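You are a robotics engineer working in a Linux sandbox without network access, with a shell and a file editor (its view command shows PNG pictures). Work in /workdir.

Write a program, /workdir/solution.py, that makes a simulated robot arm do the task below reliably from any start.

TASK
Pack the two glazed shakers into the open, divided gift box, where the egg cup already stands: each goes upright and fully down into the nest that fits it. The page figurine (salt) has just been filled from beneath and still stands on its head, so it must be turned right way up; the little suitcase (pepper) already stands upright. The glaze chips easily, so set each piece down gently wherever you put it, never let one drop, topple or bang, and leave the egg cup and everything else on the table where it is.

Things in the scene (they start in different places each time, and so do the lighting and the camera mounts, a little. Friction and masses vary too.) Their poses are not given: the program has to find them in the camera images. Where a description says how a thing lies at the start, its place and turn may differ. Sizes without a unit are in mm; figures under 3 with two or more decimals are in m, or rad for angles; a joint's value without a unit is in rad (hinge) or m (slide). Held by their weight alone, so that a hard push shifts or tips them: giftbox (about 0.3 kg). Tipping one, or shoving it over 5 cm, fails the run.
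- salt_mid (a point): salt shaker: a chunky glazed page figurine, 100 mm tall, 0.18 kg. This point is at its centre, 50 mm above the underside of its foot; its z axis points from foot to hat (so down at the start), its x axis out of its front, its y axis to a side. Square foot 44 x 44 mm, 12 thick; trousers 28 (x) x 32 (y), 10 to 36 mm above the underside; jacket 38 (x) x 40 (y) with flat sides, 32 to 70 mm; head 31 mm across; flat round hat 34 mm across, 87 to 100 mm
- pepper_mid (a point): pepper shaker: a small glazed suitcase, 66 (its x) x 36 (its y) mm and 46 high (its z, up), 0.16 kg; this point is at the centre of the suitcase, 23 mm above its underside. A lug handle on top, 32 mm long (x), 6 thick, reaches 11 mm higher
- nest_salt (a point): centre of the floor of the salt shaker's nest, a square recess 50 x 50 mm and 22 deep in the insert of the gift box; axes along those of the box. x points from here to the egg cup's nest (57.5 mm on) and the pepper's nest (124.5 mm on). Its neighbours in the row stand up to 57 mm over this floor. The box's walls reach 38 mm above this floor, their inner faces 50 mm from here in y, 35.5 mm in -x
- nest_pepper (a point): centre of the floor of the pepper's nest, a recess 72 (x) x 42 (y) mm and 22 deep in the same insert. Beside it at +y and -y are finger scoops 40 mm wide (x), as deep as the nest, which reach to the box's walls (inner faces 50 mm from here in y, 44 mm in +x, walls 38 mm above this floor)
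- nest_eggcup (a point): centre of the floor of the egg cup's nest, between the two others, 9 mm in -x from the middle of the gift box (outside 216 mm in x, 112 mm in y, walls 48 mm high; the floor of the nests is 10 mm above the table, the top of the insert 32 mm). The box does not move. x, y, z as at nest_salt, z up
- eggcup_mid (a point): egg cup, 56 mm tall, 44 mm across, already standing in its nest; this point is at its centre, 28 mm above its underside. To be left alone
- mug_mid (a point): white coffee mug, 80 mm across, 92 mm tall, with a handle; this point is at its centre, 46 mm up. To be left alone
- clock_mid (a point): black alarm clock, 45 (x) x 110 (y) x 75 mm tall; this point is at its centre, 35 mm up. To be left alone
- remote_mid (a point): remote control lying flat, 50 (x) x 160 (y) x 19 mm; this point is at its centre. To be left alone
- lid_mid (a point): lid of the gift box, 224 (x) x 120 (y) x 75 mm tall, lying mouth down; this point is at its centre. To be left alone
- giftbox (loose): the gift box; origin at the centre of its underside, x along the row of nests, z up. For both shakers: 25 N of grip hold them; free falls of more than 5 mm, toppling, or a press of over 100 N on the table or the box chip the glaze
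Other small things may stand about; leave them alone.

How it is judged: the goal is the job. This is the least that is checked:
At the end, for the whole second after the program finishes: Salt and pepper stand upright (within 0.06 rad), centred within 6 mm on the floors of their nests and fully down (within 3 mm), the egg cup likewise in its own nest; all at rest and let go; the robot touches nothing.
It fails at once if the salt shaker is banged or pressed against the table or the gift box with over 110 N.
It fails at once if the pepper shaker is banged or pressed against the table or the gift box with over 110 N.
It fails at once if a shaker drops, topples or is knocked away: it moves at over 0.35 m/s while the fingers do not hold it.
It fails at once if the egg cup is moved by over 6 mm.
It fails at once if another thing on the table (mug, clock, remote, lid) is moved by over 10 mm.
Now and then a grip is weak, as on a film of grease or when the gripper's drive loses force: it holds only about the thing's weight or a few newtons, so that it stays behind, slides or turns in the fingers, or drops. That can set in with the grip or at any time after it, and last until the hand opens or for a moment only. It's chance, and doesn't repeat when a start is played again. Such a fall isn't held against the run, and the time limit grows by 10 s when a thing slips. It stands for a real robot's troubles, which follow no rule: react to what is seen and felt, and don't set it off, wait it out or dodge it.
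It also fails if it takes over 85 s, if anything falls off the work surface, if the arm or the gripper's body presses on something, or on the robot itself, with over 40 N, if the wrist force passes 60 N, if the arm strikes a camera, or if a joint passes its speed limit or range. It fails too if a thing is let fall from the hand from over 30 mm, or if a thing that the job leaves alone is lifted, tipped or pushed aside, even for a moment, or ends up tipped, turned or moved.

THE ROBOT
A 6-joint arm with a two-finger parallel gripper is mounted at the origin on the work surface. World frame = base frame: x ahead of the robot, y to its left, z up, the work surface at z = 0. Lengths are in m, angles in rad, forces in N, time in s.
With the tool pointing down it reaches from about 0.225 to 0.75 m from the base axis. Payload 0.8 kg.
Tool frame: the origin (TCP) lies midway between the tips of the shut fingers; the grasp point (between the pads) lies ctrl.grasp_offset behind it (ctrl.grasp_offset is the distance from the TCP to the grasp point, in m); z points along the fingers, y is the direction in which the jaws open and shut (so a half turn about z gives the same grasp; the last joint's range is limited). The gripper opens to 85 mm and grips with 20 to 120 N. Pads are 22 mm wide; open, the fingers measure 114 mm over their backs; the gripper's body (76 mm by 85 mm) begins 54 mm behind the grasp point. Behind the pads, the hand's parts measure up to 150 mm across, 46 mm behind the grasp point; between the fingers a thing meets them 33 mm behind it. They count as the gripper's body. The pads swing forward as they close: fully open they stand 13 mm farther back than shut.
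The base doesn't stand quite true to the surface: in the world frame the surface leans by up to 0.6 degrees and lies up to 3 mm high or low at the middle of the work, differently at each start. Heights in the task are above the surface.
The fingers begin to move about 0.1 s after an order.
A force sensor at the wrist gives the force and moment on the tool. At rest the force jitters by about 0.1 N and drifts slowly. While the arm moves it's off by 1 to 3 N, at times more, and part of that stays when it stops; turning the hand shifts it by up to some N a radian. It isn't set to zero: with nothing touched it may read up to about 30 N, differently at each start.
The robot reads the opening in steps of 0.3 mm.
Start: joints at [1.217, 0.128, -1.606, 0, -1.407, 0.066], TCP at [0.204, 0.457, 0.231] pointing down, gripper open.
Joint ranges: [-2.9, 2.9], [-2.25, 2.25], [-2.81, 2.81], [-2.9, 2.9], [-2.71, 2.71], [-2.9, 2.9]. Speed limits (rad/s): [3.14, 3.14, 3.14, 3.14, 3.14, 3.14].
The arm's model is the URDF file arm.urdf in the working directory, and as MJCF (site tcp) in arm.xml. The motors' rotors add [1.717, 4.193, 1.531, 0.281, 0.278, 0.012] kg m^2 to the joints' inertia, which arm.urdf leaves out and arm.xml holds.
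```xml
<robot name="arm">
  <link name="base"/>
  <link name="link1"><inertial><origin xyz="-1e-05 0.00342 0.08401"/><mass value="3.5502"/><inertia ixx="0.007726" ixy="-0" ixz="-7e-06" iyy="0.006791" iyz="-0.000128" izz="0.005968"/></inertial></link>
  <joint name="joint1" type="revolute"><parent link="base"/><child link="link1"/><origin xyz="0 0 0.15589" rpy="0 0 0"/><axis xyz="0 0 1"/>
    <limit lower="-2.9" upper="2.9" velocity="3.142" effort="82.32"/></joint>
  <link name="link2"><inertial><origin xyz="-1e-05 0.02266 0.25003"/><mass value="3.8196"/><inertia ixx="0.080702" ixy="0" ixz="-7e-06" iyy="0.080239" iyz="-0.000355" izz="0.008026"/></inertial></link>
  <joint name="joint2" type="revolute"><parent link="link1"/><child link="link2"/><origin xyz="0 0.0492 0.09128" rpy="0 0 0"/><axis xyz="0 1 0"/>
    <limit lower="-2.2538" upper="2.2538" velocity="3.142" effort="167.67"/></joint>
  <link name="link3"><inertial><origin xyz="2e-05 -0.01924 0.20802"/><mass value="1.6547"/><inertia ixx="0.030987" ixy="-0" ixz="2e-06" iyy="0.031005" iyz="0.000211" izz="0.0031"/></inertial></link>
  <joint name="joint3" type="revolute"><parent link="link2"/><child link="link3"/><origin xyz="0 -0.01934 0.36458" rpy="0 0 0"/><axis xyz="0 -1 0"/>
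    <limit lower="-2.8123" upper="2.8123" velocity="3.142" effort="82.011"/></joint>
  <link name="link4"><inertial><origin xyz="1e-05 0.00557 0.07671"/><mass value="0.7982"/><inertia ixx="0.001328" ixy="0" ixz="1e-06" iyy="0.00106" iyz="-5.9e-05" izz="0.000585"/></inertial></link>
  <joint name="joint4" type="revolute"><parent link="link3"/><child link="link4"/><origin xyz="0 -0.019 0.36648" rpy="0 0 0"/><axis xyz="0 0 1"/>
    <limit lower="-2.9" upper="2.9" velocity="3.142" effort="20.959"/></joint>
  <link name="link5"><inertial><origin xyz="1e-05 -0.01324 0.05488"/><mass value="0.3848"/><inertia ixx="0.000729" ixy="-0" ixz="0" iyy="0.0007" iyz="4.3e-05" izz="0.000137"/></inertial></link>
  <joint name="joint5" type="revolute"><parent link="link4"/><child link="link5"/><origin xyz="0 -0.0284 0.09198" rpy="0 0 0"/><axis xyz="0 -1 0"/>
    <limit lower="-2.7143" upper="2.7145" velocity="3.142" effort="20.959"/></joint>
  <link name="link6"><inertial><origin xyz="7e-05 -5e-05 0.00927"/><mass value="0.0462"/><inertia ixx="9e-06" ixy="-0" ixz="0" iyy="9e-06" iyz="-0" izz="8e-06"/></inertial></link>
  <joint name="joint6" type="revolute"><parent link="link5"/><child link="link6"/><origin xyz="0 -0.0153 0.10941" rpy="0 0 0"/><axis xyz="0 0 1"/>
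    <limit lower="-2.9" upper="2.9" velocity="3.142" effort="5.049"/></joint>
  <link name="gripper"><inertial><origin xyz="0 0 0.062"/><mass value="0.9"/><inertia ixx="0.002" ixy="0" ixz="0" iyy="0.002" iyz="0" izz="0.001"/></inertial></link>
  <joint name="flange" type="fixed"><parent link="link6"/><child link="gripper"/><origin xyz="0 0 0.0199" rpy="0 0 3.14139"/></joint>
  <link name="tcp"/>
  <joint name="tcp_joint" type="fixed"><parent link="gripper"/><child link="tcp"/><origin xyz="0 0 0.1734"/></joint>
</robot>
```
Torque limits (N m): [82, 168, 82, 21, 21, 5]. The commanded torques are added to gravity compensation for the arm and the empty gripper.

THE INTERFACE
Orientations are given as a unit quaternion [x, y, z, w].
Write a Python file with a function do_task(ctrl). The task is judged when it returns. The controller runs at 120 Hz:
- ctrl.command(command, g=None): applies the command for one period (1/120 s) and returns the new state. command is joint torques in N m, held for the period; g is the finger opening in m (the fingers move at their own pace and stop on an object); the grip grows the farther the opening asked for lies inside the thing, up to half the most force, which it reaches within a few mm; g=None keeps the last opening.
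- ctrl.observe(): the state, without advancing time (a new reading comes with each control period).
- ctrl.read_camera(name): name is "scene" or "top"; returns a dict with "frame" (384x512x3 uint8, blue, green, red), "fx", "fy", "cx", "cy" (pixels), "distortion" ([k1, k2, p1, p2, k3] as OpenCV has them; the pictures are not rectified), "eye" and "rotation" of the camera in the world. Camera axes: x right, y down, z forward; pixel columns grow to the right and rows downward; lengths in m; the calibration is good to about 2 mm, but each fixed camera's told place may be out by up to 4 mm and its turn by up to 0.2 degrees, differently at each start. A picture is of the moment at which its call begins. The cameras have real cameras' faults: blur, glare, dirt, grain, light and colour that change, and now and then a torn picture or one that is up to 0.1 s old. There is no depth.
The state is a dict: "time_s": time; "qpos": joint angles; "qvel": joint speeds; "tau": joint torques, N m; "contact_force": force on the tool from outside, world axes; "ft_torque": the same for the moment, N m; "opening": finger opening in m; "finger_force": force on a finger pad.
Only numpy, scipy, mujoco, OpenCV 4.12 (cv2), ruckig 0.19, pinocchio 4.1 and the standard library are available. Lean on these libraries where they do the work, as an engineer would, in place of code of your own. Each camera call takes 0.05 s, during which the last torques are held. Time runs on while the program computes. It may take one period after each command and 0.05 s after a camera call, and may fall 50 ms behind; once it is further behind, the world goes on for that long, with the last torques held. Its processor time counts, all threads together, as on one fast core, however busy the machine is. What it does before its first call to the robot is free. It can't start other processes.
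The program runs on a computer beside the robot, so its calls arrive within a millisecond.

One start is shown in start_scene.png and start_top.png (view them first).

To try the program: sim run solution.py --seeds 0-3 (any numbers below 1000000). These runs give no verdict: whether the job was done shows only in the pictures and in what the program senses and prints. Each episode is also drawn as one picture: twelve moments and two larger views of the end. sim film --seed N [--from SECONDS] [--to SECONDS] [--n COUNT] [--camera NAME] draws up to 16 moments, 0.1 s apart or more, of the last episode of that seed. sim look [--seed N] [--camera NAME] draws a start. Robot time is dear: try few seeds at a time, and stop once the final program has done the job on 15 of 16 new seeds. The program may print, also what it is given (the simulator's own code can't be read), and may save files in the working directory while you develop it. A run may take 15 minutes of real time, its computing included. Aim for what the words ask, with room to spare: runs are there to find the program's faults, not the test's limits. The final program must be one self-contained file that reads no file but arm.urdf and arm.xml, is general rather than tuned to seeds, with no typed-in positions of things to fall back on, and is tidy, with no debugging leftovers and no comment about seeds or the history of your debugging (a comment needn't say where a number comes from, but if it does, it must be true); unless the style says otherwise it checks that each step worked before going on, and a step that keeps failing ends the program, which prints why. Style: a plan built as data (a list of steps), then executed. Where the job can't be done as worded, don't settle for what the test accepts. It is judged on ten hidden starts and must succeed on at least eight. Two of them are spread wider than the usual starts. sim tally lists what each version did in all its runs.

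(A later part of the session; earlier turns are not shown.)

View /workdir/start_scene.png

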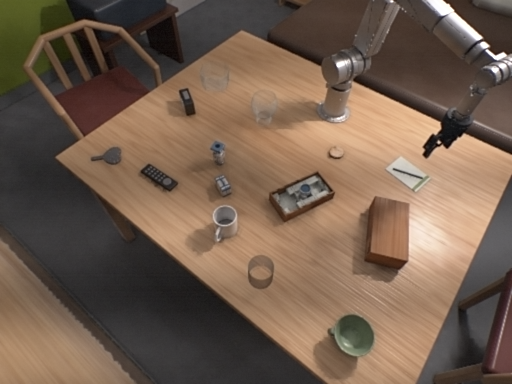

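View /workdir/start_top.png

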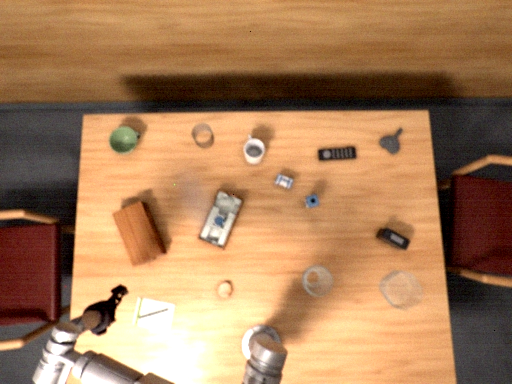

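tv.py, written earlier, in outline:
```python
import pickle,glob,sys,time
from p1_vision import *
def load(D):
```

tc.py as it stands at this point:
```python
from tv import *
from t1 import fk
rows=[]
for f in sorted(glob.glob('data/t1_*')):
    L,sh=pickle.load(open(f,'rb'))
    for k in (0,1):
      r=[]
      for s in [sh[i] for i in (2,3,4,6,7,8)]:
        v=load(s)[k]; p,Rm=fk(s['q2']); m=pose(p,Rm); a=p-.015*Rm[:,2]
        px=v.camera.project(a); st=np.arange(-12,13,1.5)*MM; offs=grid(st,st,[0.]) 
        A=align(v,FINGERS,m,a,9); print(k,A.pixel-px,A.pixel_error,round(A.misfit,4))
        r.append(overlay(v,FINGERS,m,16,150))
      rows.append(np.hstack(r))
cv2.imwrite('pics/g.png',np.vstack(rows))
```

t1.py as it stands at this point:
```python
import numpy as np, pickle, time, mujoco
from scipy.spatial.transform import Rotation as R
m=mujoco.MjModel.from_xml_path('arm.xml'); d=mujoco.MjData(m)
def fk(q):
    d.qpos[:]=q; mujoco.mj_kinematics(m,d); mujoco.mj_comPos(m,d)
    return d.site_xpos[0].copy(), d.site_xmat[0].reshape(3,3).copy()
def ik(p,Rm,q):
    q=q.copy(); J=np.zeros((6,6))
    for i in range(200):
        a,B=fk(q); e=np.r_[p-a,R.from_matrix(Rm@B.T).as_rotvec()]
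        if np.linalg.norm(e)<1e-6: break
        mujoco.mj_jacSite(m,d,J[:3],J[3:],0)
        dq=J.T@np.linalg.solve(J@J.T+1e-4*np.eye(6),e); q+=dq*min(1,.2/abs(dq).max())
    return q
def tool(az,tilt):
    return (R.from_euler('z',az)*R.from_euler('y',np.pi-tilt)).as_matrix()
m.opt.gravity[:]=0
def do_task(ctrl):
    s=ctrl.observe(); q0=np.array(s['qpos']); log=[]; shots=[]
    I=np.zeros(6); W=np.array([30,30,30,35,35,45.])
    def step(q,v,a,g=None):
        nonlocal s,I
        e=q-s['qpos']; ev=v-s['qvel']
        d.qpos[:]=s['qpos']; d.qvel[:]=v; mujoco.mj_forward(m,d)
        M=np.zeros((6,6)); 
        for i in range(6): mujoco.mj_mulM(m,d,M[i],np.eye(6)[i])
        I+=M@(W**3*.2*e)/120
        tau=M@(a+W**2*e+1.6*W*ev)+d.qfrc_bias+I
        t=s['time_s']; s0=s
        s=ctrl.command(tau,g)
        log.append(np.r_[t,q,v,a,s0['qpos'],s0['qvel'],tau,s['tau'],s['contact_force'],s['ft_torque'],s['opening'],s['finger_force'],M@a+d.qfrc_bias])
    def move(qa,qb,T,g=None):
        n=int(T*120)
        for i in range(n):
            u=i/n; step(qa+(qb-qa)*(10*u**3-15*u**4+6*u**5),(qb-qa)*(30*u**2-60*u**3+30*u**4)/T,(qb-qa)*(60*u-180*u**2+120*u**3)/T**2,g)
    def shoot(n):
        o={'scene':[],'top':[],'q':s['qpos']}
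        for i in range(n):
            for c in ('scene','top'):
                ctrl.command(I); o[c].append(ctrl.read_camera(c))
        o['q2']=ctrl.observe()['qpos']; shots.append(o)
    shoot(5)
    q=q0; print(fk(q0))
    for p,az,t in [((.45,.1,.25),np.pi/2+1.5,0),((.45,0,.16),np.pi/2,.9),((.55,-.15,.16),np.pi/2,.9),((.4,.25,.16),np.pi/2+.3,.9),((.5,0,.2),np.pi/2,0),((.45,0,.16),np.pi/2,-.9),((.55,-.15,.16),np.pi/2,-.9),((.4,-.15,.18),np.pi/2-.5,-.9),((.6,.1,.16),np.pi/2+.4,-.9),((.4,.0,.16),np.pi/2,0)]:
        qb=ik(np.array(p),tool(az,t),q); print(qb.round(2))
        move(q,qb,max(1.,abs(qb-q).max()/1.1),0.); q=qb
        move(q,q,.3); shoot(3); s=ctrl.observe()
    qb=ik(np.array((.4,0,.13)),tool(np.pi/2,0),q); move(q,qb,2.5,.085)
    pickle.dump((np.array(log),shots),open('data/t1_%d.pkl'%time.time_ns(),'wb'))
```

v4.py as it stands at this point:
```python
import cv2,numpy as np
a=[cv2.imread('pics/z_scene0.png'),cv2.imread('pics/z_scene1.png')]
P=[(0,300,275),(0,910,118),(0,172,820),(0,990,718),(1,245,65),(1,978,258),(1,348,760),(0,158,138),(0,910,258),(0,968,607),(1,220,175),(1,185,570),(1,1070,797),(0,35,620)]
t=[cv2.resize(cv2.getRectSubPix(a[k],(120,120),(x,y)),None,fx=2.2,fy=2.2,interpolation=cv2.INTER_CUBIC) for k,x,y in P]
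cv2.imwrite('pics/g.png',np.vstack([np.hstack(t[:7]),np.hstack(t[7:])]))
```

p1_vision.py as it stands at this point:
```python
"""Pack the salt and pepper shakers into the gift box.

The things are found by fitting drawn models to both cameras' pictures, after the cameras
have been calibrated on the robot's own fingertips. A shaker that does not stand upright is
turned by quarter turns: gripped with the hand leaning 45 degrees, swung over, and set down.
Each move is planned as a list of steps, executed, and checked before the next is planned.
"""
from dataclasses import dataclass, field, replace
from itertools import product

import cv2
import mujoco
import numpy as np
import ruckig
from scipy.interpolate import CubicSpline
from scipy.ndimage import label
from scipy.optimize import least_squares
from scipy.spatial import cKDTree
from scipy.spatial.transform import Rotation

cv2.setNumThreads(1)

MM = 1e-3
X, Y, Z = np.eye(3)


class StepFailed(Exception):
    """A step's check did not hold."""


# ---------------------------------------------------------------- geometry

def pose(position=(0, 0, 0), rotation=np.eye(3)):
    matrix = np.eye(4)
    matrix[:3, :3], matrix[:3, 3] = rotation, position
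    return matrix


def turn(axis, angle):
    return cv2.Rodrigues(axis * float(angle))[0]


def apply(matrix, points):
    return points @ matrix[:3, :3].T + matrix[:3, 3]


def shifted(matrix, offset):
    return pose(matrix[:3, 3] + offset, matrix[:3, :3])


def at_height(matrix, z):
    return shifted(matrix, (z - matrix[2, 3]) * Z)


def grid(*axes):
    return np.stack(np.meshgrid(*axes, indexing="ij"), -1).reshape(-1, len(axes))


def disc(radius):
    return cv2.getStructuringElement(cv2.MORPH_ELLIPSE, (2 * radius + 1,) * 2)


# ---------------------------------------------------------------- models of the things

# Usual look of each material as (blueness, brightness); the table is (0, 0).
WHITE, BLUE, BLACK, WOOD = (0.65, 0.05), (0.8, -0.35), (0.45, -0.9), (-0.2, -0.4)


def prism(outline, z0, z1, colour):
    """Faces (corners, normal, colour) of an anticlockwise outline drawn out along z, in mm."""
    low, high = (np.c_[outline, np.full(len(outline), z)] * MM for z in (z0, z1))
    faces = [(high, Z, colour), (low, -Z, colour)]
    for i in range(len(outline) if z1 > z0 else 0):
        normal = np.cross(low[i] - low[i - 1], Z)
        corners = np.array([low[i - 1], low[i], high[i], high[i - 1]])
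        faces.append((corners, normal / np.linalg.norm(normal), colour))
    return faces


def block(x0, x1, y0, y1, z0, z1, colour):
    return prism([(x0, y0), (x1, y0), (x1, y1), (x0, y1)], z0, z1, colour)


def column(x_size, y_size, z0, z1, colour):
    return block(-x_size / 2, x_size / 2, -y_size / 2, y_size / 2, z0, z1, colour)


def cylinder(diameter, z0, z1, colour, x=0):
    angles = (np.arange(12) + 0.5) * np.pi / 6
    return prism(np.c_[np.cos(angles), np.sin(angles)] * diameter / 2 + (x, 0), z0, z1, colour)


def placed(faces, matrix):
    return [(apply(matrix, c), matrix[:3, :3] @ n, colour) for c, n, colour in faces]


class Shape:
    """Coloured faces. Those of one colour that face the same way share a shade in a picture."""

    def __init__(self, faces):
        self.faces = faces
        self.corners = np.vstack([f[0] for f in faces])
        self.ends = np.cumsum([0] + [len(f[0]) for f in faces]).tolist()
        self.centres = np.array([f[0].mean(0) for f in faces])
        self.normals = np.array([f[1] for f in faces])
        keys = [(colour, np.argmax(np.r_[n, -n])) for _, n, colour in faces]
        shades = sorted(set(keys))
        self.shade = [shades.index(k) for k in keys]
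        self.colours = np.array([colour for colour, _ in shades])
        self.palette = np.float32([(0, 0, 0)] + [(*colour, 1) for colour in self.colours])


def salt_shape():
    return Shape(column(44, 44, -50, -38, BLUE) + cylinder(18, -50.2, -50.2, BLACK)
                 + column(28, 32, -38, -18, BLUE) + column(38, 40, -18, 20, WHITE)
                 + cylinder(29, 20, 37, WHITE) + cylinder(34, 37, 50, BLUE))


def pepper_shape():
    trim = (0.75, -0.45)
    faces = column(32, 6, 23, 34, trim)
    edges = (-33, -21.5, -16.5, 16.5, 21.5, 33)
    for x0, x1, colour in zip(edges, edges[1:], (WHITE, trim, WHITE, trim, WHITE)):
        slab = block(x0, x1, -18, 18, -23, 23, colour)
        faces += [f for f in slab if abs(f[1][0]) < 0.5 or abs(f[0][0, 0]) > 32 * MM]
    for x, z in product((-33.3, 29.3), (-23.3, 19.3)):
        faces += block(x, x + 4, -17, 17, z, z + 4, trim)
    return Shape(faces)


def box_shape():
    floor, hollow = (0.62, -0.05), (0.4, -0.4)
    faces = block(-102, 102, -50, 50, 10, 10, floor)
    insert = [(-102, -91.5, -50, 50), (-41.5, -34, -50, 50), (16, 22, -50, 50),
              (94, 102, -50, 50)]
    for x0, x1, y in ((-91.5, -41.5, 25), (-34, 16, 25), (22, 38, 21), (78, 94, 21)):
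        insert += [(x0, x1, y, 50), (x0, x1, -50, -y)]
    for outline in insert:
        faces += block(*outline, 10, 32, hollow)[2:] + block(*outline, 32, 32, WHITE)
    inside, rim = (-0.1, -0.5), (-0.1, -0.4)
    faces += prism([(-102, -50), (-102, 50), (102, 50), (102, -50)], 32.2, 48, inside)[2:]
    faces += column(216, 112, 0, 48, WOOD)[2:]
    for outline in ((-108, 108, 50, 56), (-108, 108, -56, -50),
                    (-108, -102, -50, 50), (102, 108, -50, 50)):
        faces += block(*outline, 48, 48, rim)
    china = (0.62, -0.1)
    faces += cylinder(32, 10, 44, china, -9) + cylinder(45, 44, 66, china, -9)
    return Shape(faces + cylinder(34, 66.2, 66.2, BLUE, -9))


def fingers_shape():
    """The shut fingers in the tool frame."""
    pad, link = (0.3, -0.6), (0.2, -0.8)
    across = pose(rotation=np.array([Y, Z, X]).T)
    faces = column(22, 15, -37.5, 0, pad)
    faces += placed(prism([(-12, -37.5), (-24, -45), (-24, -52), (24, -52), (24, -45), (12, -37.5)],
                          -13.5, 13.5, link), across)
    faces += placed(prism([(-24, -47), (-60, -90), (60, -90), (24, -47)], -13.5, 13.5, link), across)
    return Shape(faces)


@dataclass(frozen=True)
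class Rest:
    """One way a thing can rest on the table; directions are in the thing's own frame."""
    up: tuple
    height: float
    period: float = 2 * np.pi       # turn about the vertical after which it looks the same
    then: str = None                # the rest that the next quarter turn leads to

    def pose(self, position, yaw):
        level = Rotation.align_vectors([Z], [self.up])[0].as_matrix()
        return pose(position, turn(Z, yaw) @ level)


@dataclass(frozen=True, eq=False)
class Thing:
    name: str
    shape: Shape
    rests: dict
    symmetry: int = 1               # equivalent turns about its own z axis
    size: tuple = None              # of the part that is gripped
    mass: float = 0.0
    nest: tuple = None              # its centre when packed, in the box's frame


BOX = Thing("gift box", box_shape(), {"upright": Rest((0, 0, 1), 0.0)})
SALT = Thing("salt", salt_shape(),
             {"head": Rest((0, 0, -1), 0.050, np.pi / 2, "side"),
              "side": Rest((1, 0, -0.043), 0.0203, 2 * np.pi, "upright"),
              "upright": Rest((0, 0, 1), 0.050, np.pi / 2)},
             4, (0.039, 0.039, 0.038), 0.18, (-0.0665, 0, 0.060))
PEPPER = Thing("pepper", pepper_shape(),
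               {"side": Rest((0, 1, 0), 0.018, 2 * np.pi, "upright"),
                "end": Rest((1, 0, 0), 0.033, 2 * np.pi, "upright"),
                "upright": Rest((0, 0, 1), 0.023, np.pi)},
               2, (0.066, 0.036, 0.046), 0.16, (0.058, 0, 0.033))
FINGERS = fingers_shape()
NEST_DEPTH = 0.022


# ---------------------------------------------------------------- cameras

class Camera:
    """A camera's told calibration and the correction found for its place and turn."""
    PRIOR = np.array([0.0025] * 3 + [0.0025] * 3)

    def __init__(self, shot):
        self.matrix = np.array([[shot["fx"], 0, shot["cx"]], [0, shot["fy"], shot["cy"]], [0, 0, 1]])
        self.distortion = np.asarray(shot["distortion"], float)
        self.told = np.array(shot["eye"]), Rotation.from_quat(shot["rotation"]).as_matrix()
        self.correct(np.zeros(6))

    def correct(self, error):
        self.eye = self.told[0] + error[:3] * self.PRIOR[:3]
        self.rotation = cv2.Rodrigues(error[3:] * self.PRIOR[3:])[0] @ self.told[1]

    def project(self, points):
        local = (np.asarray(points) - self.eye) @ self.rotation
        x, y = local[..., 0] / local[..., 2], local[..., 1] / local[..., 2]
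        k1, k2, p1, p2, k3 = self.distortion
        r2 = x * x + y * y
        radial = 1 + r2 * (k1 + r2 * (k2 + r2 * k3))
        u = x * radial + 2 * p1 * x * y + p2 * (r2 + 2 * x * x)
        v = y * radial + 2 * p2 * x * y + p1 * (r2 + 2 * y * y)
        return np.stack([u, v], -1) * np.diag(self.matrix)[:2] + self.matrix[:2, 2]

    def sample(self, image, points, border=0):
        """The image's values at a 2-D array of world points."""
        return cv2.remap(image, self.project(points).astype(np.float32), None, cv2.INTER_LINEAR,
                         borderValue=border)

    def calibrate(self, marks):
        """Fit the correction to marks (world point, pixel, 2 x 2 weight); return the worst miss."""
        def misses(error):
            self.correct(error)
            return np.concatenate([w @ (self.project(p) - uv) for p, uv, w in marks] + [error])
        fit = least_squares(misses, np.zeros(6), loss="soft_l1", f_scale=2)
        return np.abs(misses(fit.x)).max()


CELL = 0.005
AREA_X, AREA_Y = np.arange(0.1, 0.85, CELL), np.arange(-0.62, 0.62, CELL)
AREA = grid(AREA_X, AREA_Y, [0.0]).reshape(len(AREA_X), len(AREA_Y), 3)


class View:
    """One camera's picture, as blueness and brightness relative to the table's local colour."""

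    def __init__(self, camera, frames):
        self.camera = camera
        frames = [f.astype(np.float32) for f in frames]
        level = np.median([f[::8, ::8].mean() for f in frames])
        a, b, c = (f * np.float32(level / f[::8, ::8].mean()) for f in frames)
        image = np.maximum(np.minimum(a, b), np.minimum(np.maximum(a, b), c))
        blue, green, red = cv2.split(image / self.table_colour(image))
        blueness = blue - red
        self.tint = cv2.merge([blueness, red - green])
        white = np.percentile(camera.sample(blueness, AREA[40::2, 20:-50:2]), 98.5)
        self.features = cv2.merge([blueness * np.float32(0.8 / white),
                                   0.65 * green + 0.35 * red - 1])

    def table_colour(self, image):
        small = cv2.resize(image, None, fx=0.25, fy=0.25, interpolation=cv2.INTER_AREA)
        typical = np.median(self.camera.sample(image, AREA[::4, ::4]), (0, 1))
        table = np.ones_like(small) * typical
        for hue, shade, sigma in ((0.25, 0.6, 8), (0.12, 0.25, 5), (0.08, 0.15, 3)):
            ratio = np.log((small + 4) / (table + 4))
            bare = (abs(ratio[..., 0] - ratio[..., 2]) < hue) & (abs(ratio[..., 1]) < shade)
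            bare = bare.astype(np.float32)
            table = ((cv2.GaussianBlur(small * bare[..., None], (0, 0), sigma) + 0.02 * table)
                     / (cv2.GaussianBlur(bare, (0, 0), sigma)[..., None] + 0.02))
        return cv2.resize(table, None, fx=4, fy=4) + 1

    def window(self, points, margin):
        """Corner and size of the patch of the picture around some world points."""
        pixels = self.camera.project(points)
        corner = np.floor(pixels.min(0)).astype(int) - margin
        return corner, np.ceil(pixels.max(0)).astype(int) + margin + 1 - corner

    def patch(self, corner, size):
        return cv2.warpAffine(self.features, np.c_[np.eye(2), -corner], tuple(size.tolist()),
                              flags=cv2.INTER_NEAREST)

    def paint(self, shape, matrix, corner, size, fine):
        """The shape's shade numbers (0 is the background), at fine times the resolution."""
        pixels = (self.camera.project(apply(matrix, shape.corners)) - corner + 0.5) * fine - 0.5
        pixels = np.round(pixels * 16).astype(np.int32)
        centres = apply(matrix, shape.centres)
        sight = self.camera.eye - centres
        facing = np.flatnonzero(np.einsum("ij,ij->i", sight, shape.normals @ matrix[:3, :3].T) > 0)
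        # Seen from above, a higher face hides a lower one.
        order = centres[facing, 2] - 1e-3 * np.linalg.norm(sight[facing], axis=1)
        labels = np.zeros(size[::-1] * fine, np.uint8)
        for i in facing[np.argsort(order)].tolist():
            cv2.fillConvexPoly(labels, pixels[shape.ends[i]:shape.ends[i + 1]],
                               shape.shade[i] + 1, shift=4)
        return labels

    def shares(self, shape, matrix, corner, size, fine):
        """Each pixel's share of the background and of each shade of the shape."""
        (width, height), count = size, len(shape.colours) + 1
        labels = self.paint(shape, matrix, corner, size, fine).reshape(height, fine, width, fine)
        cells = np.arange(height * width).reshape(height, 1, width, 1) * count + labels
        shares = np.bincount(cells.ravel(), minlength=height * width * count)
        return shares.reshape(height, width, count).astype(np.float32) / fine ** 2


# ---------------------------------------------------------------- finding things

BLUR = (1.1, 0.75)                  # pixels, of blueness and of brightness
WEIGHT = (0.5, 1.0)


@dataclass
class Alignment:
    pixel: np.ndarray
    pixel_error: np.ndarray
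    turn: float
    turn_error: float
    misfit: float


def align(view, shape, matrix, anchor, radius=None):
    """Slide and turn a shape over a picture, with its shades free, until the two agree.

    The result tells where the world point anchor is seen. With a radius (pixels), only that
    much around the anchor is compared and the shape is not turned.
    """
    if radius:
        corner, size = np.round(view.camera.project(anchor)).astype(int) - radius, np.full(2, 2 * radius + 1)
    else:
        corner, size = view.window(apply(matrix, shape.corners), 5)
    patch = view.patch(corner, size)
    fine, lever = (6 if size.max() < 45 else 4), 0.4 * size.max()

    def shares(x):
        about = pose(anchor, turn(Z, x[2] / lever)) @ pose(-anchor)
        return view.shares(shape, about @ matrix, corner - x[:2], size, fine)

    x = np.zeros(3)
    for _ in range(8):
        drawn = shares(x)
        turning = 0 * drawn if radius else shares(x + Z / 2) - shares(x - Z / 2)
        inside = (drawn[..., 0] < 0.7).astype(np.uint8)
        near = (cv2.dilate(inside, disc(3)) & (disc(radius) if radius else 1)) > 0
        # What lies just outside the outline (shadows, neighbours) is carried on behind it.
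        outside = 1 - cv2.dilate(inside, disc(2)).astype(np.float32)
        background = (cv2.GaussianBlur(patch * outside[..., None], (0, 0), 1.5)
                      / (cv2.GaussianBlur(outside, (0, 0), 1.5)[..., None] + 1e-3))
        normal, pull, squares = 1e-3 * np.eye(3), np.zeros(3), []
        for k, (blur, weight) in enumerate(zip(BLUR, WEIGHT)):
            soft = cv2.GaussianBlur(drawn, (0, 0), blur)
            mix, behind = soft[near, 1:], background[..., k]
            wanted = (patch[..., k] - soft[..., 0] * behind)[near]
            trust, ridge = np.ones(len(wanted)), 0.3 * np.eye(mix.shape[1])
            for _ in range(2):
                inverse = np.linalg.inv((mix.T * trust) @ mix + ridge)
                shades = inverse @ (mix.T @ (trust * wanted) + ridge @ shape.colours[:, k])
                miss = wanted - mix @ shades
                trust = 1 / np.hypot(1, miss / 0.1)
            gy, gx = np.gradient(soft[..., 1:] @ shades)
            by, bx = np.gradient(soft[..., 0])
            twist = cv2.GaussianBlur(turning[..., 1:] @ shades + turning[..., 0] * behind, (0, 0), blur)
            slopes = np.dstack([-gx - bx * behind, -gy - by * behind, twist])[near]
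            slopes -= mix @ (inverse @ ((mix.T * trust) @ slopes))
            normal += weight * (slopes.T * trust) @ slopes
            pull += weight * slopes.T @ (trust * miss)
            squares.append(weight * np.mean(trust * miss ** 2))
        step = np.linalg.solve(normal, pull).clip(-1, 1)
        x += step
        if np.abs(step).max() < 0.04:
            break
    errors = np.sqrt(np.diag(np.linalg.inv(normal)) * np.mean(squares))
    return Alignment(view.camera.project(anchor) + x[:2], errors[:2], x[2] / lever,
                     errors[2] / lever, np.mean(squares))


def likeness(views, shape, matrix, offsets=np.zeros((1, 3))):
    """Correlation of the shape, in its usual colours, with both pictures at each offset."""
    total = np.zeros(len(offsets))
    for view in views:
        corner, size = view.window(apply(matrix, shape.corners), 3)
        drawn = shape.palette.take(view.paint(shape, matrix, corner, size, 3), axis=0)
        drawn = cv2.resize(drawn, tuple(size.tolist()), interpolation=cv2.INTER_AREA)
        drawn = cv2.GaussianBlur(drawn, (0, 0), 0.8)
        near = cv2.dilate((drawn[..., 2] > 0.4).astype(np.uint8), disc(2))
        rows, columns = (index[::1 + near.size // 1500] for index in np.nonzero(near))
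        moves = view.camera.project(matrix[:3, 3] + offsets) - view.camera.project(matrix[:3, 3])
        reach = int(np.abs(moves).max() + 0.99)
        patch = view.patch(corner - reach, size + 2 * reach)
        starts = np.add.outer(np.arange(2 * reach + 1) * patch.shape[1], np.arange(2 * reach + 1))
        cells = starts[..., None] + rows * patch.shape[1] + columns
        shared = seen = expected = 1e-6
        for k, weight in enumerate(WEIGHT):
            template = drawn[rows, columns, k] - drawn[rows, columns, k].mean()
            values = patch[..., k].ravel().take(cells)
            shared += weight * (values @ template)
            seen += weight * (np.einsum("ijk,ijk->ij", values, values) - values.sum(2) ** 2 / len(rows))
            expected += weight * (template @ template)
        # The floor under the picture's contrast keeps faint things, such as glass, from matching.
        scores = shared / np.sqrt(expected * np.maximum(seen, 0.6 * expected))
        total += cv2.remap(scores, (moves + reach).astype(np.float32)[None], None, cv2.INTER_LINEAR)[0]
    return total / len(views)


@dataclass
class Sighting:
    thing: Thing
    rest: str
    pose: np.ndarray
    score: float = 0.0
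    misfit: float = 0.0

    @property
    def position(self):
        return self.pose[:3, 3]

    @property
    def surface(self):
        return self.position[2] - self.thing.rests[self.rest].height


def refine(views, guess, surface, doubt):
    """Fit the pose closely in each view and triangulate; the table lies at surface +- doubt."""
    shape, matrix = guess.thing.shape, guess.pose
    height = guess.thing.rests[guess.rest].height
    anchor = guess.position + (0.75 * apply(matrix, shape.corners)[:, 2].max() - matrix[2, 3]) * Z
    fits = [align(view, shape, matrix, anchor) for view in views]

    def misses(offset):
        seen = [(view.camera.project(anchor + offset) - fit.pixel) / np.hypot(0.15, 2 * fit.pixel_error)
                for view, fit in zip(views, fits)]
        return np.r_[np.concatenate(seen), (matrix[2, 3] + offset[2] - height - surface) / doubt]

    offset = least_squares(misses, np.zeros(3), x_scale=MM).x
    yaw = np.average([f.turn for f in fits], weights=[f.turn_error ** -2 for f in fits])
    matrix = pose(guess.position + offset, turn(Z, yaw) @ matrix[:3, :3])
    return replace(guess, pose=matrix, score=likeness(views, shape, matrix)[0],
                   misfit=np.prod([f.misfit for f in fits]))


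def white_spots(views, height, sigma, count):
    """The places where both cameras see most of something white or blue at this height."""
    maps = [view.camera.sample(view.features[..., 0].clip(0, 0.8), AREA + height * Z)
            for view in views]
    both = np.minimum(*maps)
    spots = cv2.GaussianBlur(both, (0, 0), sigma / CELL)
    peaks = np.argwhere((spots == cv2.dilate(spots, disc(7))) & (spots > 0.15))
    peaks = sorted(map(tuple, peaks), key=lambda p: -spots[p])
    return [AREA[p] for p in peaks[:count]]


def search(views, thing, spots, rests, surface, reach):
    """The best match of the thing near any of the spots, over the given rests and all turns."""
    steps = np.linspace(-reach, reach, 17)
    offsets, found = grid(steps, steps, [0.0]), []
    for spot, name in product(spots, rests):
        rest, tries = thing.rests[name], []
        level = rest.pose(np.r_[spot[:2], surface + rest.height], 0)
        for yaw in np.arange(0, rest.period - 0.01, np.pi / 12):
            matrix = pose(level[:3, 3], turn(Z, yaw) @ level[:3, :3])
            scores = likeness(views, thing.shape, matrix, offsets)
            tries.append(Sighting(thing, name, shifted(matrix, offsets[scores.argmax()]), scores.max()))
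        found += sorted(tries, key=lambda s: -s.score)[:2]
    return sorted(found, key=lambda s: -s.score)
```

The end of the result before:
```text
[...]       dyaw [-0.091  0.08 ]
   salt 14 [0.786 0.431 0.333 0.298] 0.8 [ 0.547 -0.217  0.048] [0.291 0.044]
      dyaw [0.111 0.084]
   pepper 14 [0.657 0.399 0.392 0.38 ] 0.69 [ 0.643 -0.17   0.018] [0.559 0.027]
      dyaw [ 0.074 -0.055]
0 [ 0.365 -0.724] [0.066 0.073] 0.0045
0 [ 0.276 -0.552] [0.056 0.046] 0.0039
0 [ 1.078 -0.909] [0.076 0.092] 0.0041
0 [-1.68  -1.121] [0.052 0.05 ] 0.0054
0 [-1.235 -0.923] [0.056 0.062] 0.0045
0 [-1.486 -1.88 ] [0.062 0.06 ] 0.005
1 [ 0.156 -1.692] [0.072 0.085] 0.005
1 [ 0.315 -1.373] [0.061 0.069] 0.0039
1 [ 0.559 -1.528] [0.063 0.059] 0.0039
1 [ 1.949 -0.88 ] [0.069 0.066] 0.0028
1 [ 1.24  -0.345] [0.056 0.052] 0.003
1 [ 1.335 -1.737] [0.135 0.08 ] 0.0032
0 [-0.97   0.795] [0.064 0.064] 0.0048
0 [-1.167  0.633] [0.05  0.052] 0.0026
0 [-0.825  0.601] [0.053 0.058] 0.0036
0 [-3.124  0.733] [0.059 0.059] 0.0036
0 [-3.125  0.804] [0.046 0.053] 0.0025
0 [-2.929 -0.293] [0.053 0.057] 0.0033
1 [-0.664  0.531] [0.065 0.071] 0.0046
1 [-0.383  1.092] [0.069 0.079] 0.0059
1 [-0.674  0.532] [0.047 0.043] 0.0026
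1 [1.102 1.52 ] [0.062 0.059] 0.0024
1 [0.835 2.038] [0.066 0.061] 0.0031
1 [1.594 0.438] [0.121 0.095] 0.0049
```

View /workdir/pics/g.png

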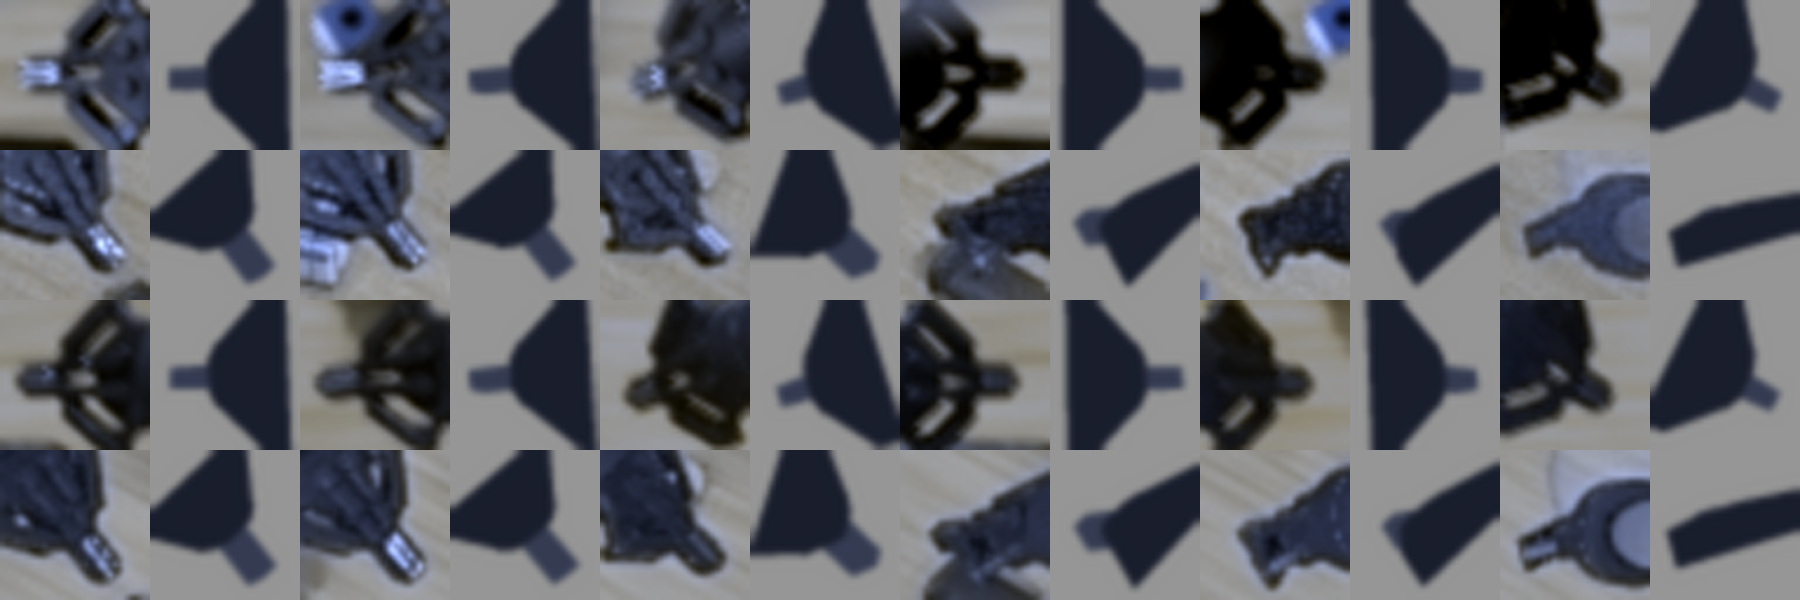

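```bash
cd /workdir; python - <<'E'
s=open('t1.py').read()
i=s.index("    for p,az,t in"); 
s=s[:i]+'''    qb=ik(np.array((.45,0,.6)),tool(np.pi/2,.5),np.array([0,0,-1,0,-1.5,1.])); move(q,qb,2,0.); q=qb
    for roll,g in((0,0),(0,.039),(0,.07),(np.pi/2,0)):
        qb=ik(np.array((.39,0.06,.9)),tool(np.pi/2,np.pi/2)@R.from_euler('z',roll).as_matrix(),q); print(qb)
        move(q,qb,2 if len(shots)==1 else 1.1,g); q=qb; move(q,q,.2); shoot(3); s=ctrl.observe()
    pickle.dump(shots,open('data/hand.pkl','wb'))
'''
open('t2.py','w').write(s)
E
sim run t2.py --seeds 4 | tail -8
cat > v5.py <<'E'
from tv import *
from t1 import fk
sh=pickle.load(open('data/hand.pkl','rb')); r=[]
for i,s in enumerate(sh[1:]):
    cam=Camera(s['top'][0]); im=np.median([x['frame'] for x in s['top']],0).astype(np.float32); m=pose(*fk(s['q2']))
    A,B=np.meshgrid(np.arange(-80,80,.25),np.arange(-130,20,.25)); P=(A[...,None]*(Y if i<3 else X)+B[...,None]*Z)*MM
    o=((cam.sample(im,apply(m,P))/255)**.6*255).astype(np.uint8)
    for k in range(0,640,40): o[::4,k]=(0,255,0) if k==320 else (0,0,255); 
    for k in range(0,600,40): o[k,::4]=(0,255,0) if k==520 else (0,0,255)
    r.append(o)
cv2.imwrite('pics/g.png',np.vstack([np.hstack(r[:2]),np.hstack(r[2:])]))
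E
python v5.py
```

View /workdir/pics/g.png

```text
           [ 9.13165822e-01, -4.07586527e-01, -1.18503905e-03],
           [-1.32067100e-03, -5.14089593e-05, -9.99999127e-01]]))
    [-0.6245659   0.32292079 -0.43286724  2.05390354 -1.98346407  2.48905028]
    [-0.6245659   0.32292079 -0.43286724  2.05390354 -1.98346407  2.48905028]
    [-0.6245659   0.32292079 -0.43286724  2.05390354 -1.98346407  2.48905028]
    [-0.6245659   0.32292432 -0.43286099  2.05390457 -1.98346297  4.05984924]
seed 4 drawn, picture: /workdir/pics/film_14_4.png
1 run
```

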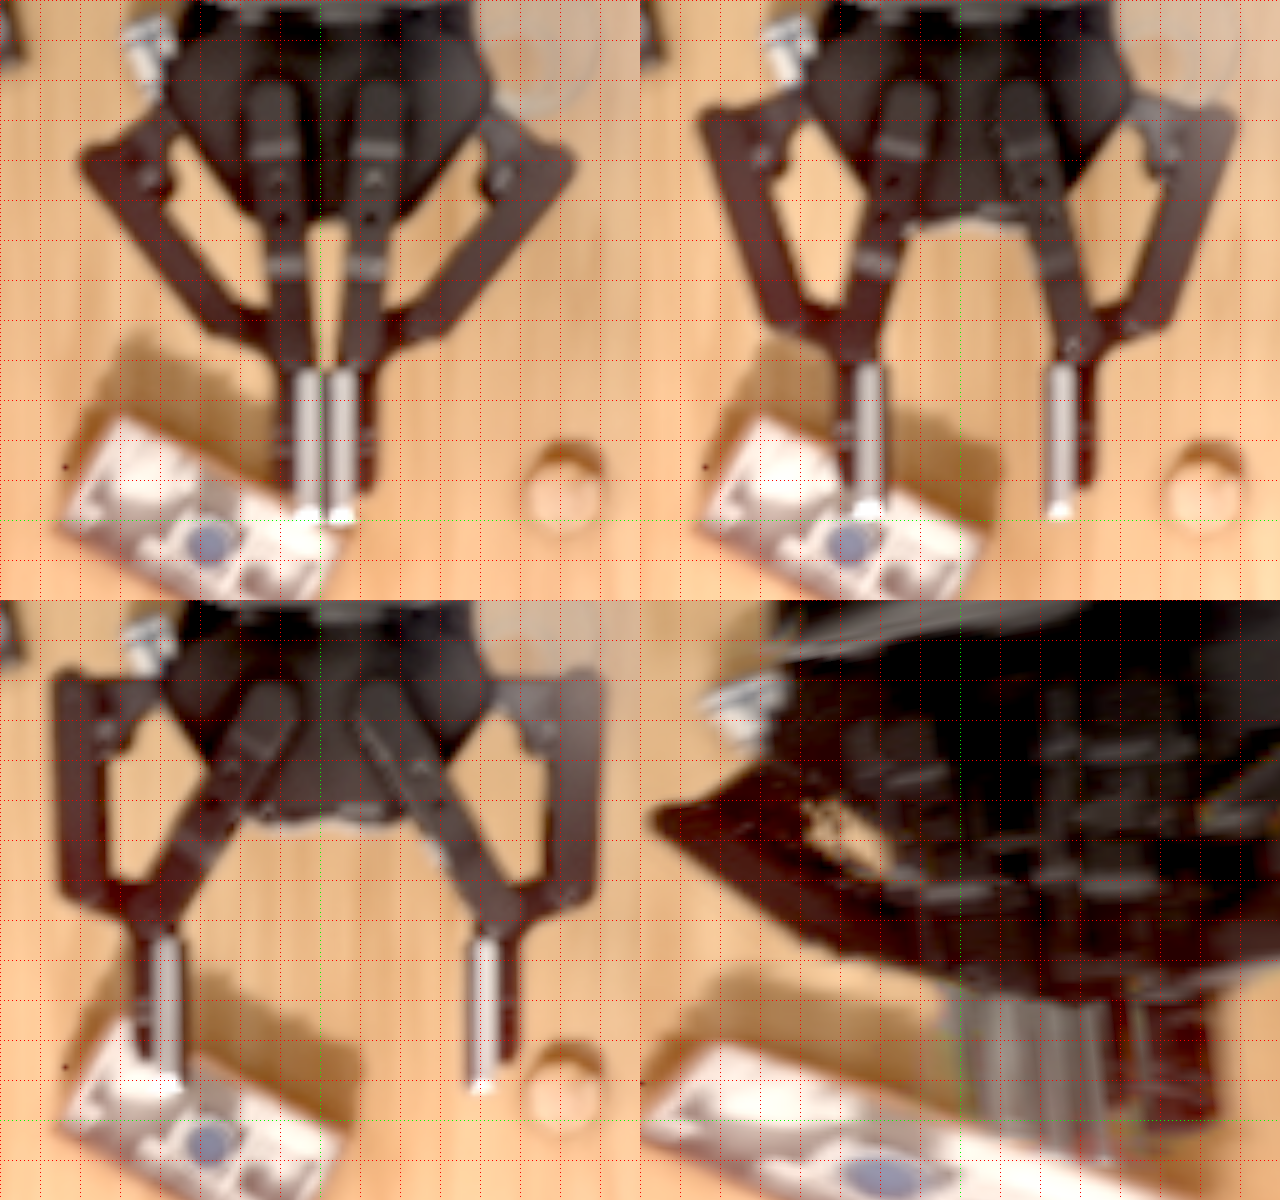

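```bash
cd /workdir; python - <<'E'
s=open('p1_vision.py').read()
i=s.index("def fingers_shape"); j=s.index("@dataclass(frozen=True)\nclass Rest")
s=s[:i]+'''def fingers_shape(W=(7,7,14,18,7,7,20),dy=0,dz=0):
    """The shut fingers and their links in the tool frame."""
    pad, link = (0.3, -0.6), (0.2, -0.8)
    outlines = [(W[0], [(7.5, -38), (13, -38), (13, -7), (7.5, -7)]),
                (W[1], [(13, -51), (24, -53), (29, -46), (13, -42)]),
                (W[2], [(4, -63), (15.5, -63), (14, -38), (2, -38)]),
                (W[3], [(7, -105), (19, -105), (15.5, -63), (4, -63)]),
                (W[4], [(24, -53), (53, -93), (61, -89), (30, -47)]),
                (W[5], [(40, -104), (54, -93), (41, -80), (37, -92)]),
                (W[6], [(0, -125), (40, -125), (40, -102), (20, -76), (0, -75)])]
    finger = [face for half, outline in outlines for face in prism(np.array(outline)+(dy,dz), -half, half, link)]
    finger = placed(finger, pose(rotation=np.array([Y, Z, X]).T))
    return Shape(column(22, 15, -37.5, 0, pad) + finger + placed(finger, pose(rotation=turn(Z, np.pi))))


'''+s[j:]
open('p1_vision.py','w').write(s)
E
cat > tc.py <<'E'
from tv import *
from t1 import fk
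rows=[];S=[]
for f in sorted(glob.glob('data/t1_*')):
    L,sh=pickle.load(open(f,'rb'))
    for k in (0,1):
      S.append([(load(s)[k],pose(*fk(s['q2']))) for s in [sh[i] for i in (2,3,4,6,7,8,9)]])
def ev(F,back=.04,rad=15,pr=False):
    tot=[];mf=[]
    for g in S:
        marks=[]; g[0][0].camera.correct(np.zeros(6))
        for v,m in g:
            a=m[:3,3]-back*m[:3,2]; A=align(v,F,m,a,rad); marks.append((a,A.pixel,np.eye(2)/.2)); mf.append(A.misfit)
        c=Camera.__new__(Camera); c.__dict__.update(g[0][0].camera.__dict__); c.calibrate(marks)
        r=np.array([c.project(a)-p for a,p,_ in marks]); tot.append(np.sqrt((r**2).mean()))
        if pr: print(r.T)
    return np.array(tot),np.mean(mf)*1e3
for b,r in((.015,9),(.03,12),(.04,15),(.05,18)): print(b,r,ev(FINGERS,b,r))
ev(FINGERS,pr=True)
W=[7,7,14,18,7,7,20]
for i in range(7):
    for d in(-3,3):
        w=list(W); w[i]+=d; print(i,d,ev(fingers_shape(w)))
for d in(-1,1): print(d,ev(fingers_shape(W,d,0)),ev(fingers_shape(W,0,d)))
cv2.imwrite('pics/g.png',np.vstack([np.hstack([overlay(v,FINGERS,m,20,150) for v,m in g[:6]]) for g in S]))
E
OMP_NUM_THREADS=1 python tc.py
```

View /workdir/pics/g.png

```text
0.015 9 (array([0.316, 0.544, 0.411, 0.749]), np.float64(3.0558352432025377))
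0.03 12 (array([0.196, 0.431, 0.136, 0.573]), np.float64(3.5287355359959562))
0.04 15 (array([0.243, 0.39 , 0.152, 0.707]), np.float64(3.830856836729249))
0.05 18 (array([0.204, 0.425, 0.132, 0.736]), np.float64(3.974572909058575))
[[-0.201 -0.351  0.012  0.522 -0.17   0.108  0.2  ]
 [ 0.211  0.076  0.055  0.059  0.074 -0.108 -0.486]]
[[ 0.132  0.229  0.333 -0.598 -0.238  0.069 -0.16 ]
 [-0.148 -0.056 -0.03  -0.081 -0.177  1.191  0.129]]
[[-0.034 -0.328  0.161  0.028  0.113 -0.074  0.135]
 [ 0.169 -0.219 -0.202  0.166 -0.013  0.072 -0.014]]
[[ 0.336  0.434  0.493 -0.243 -0.235 -0.802 -0.127]
 [-0.136 -0.024  0.132 -0.18  -0.271  2.351  0.001]]
0 -3 (array([0.225, 0.417, 0.133, 0.713]), np.float64(3.778257476874171))
0 3 (array([0.29 , 0.401, 0.173, 0.701]), np.float64(4.064842966324354))
1 -3 (array([0.233, 0.394, 0.169, 0.694]), np.float64(3.92792568816931))
1 3 (array([0.353, 0.358, 0.247, 0.696]), np.float64(3.813691480452754))
2 -3 (array([0.225, 0.35 , 0.14 , 0.685]), np.float64(3.7298470489702695))
2 3 (array([0.272, 0.435, 0.162, 0.745]), np.float64(3.9798893665337864))
3 -3 (array([0.244, 0.373, 0.152, 0.688]), np.float64(3.8459040788976218))
3 3 (array([0.243, 0.44 , 0.154, 0.759]), np.float64(3.8316650097455023))
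4 -3 (array([0.275, 0.466, 0.173, 0.739]), np.float64(4.189366551820737))
4 3 (array([0.272, 0.303, 0.202, 0.484]), np.float64(3.6016092073991564))
5 -3 (array([0.232, 0.386, 0.146, 0.661]), np.float64(3.8214620573652427))
5 3 (array([0.244, 0.435, 0.157, 0.663]), np.float64(3.8500319080648375))
6 -3 (array([0.27 , 0.36 , 0.158, 0.631]), np.float64(3.741700442384361))
6 3 (array([0.228, 0.429, 0.154, 0.648]), np.float64(3.9387085055153883))
-1 (array([0.212, 0.396, 0.165, 0.675]), np.float64(3.846628248781836)) (array([0.202, 0.386, 0.178, 0.696]), np.float64(3.851990804048605))
1 (array([0.319, 0.402, 0.22 , 0.722]), np.float64(3.8911766745641265)) (array([0.343, 0.416, 0.242, 0.717]), np.float64(3.809053419362571))
```

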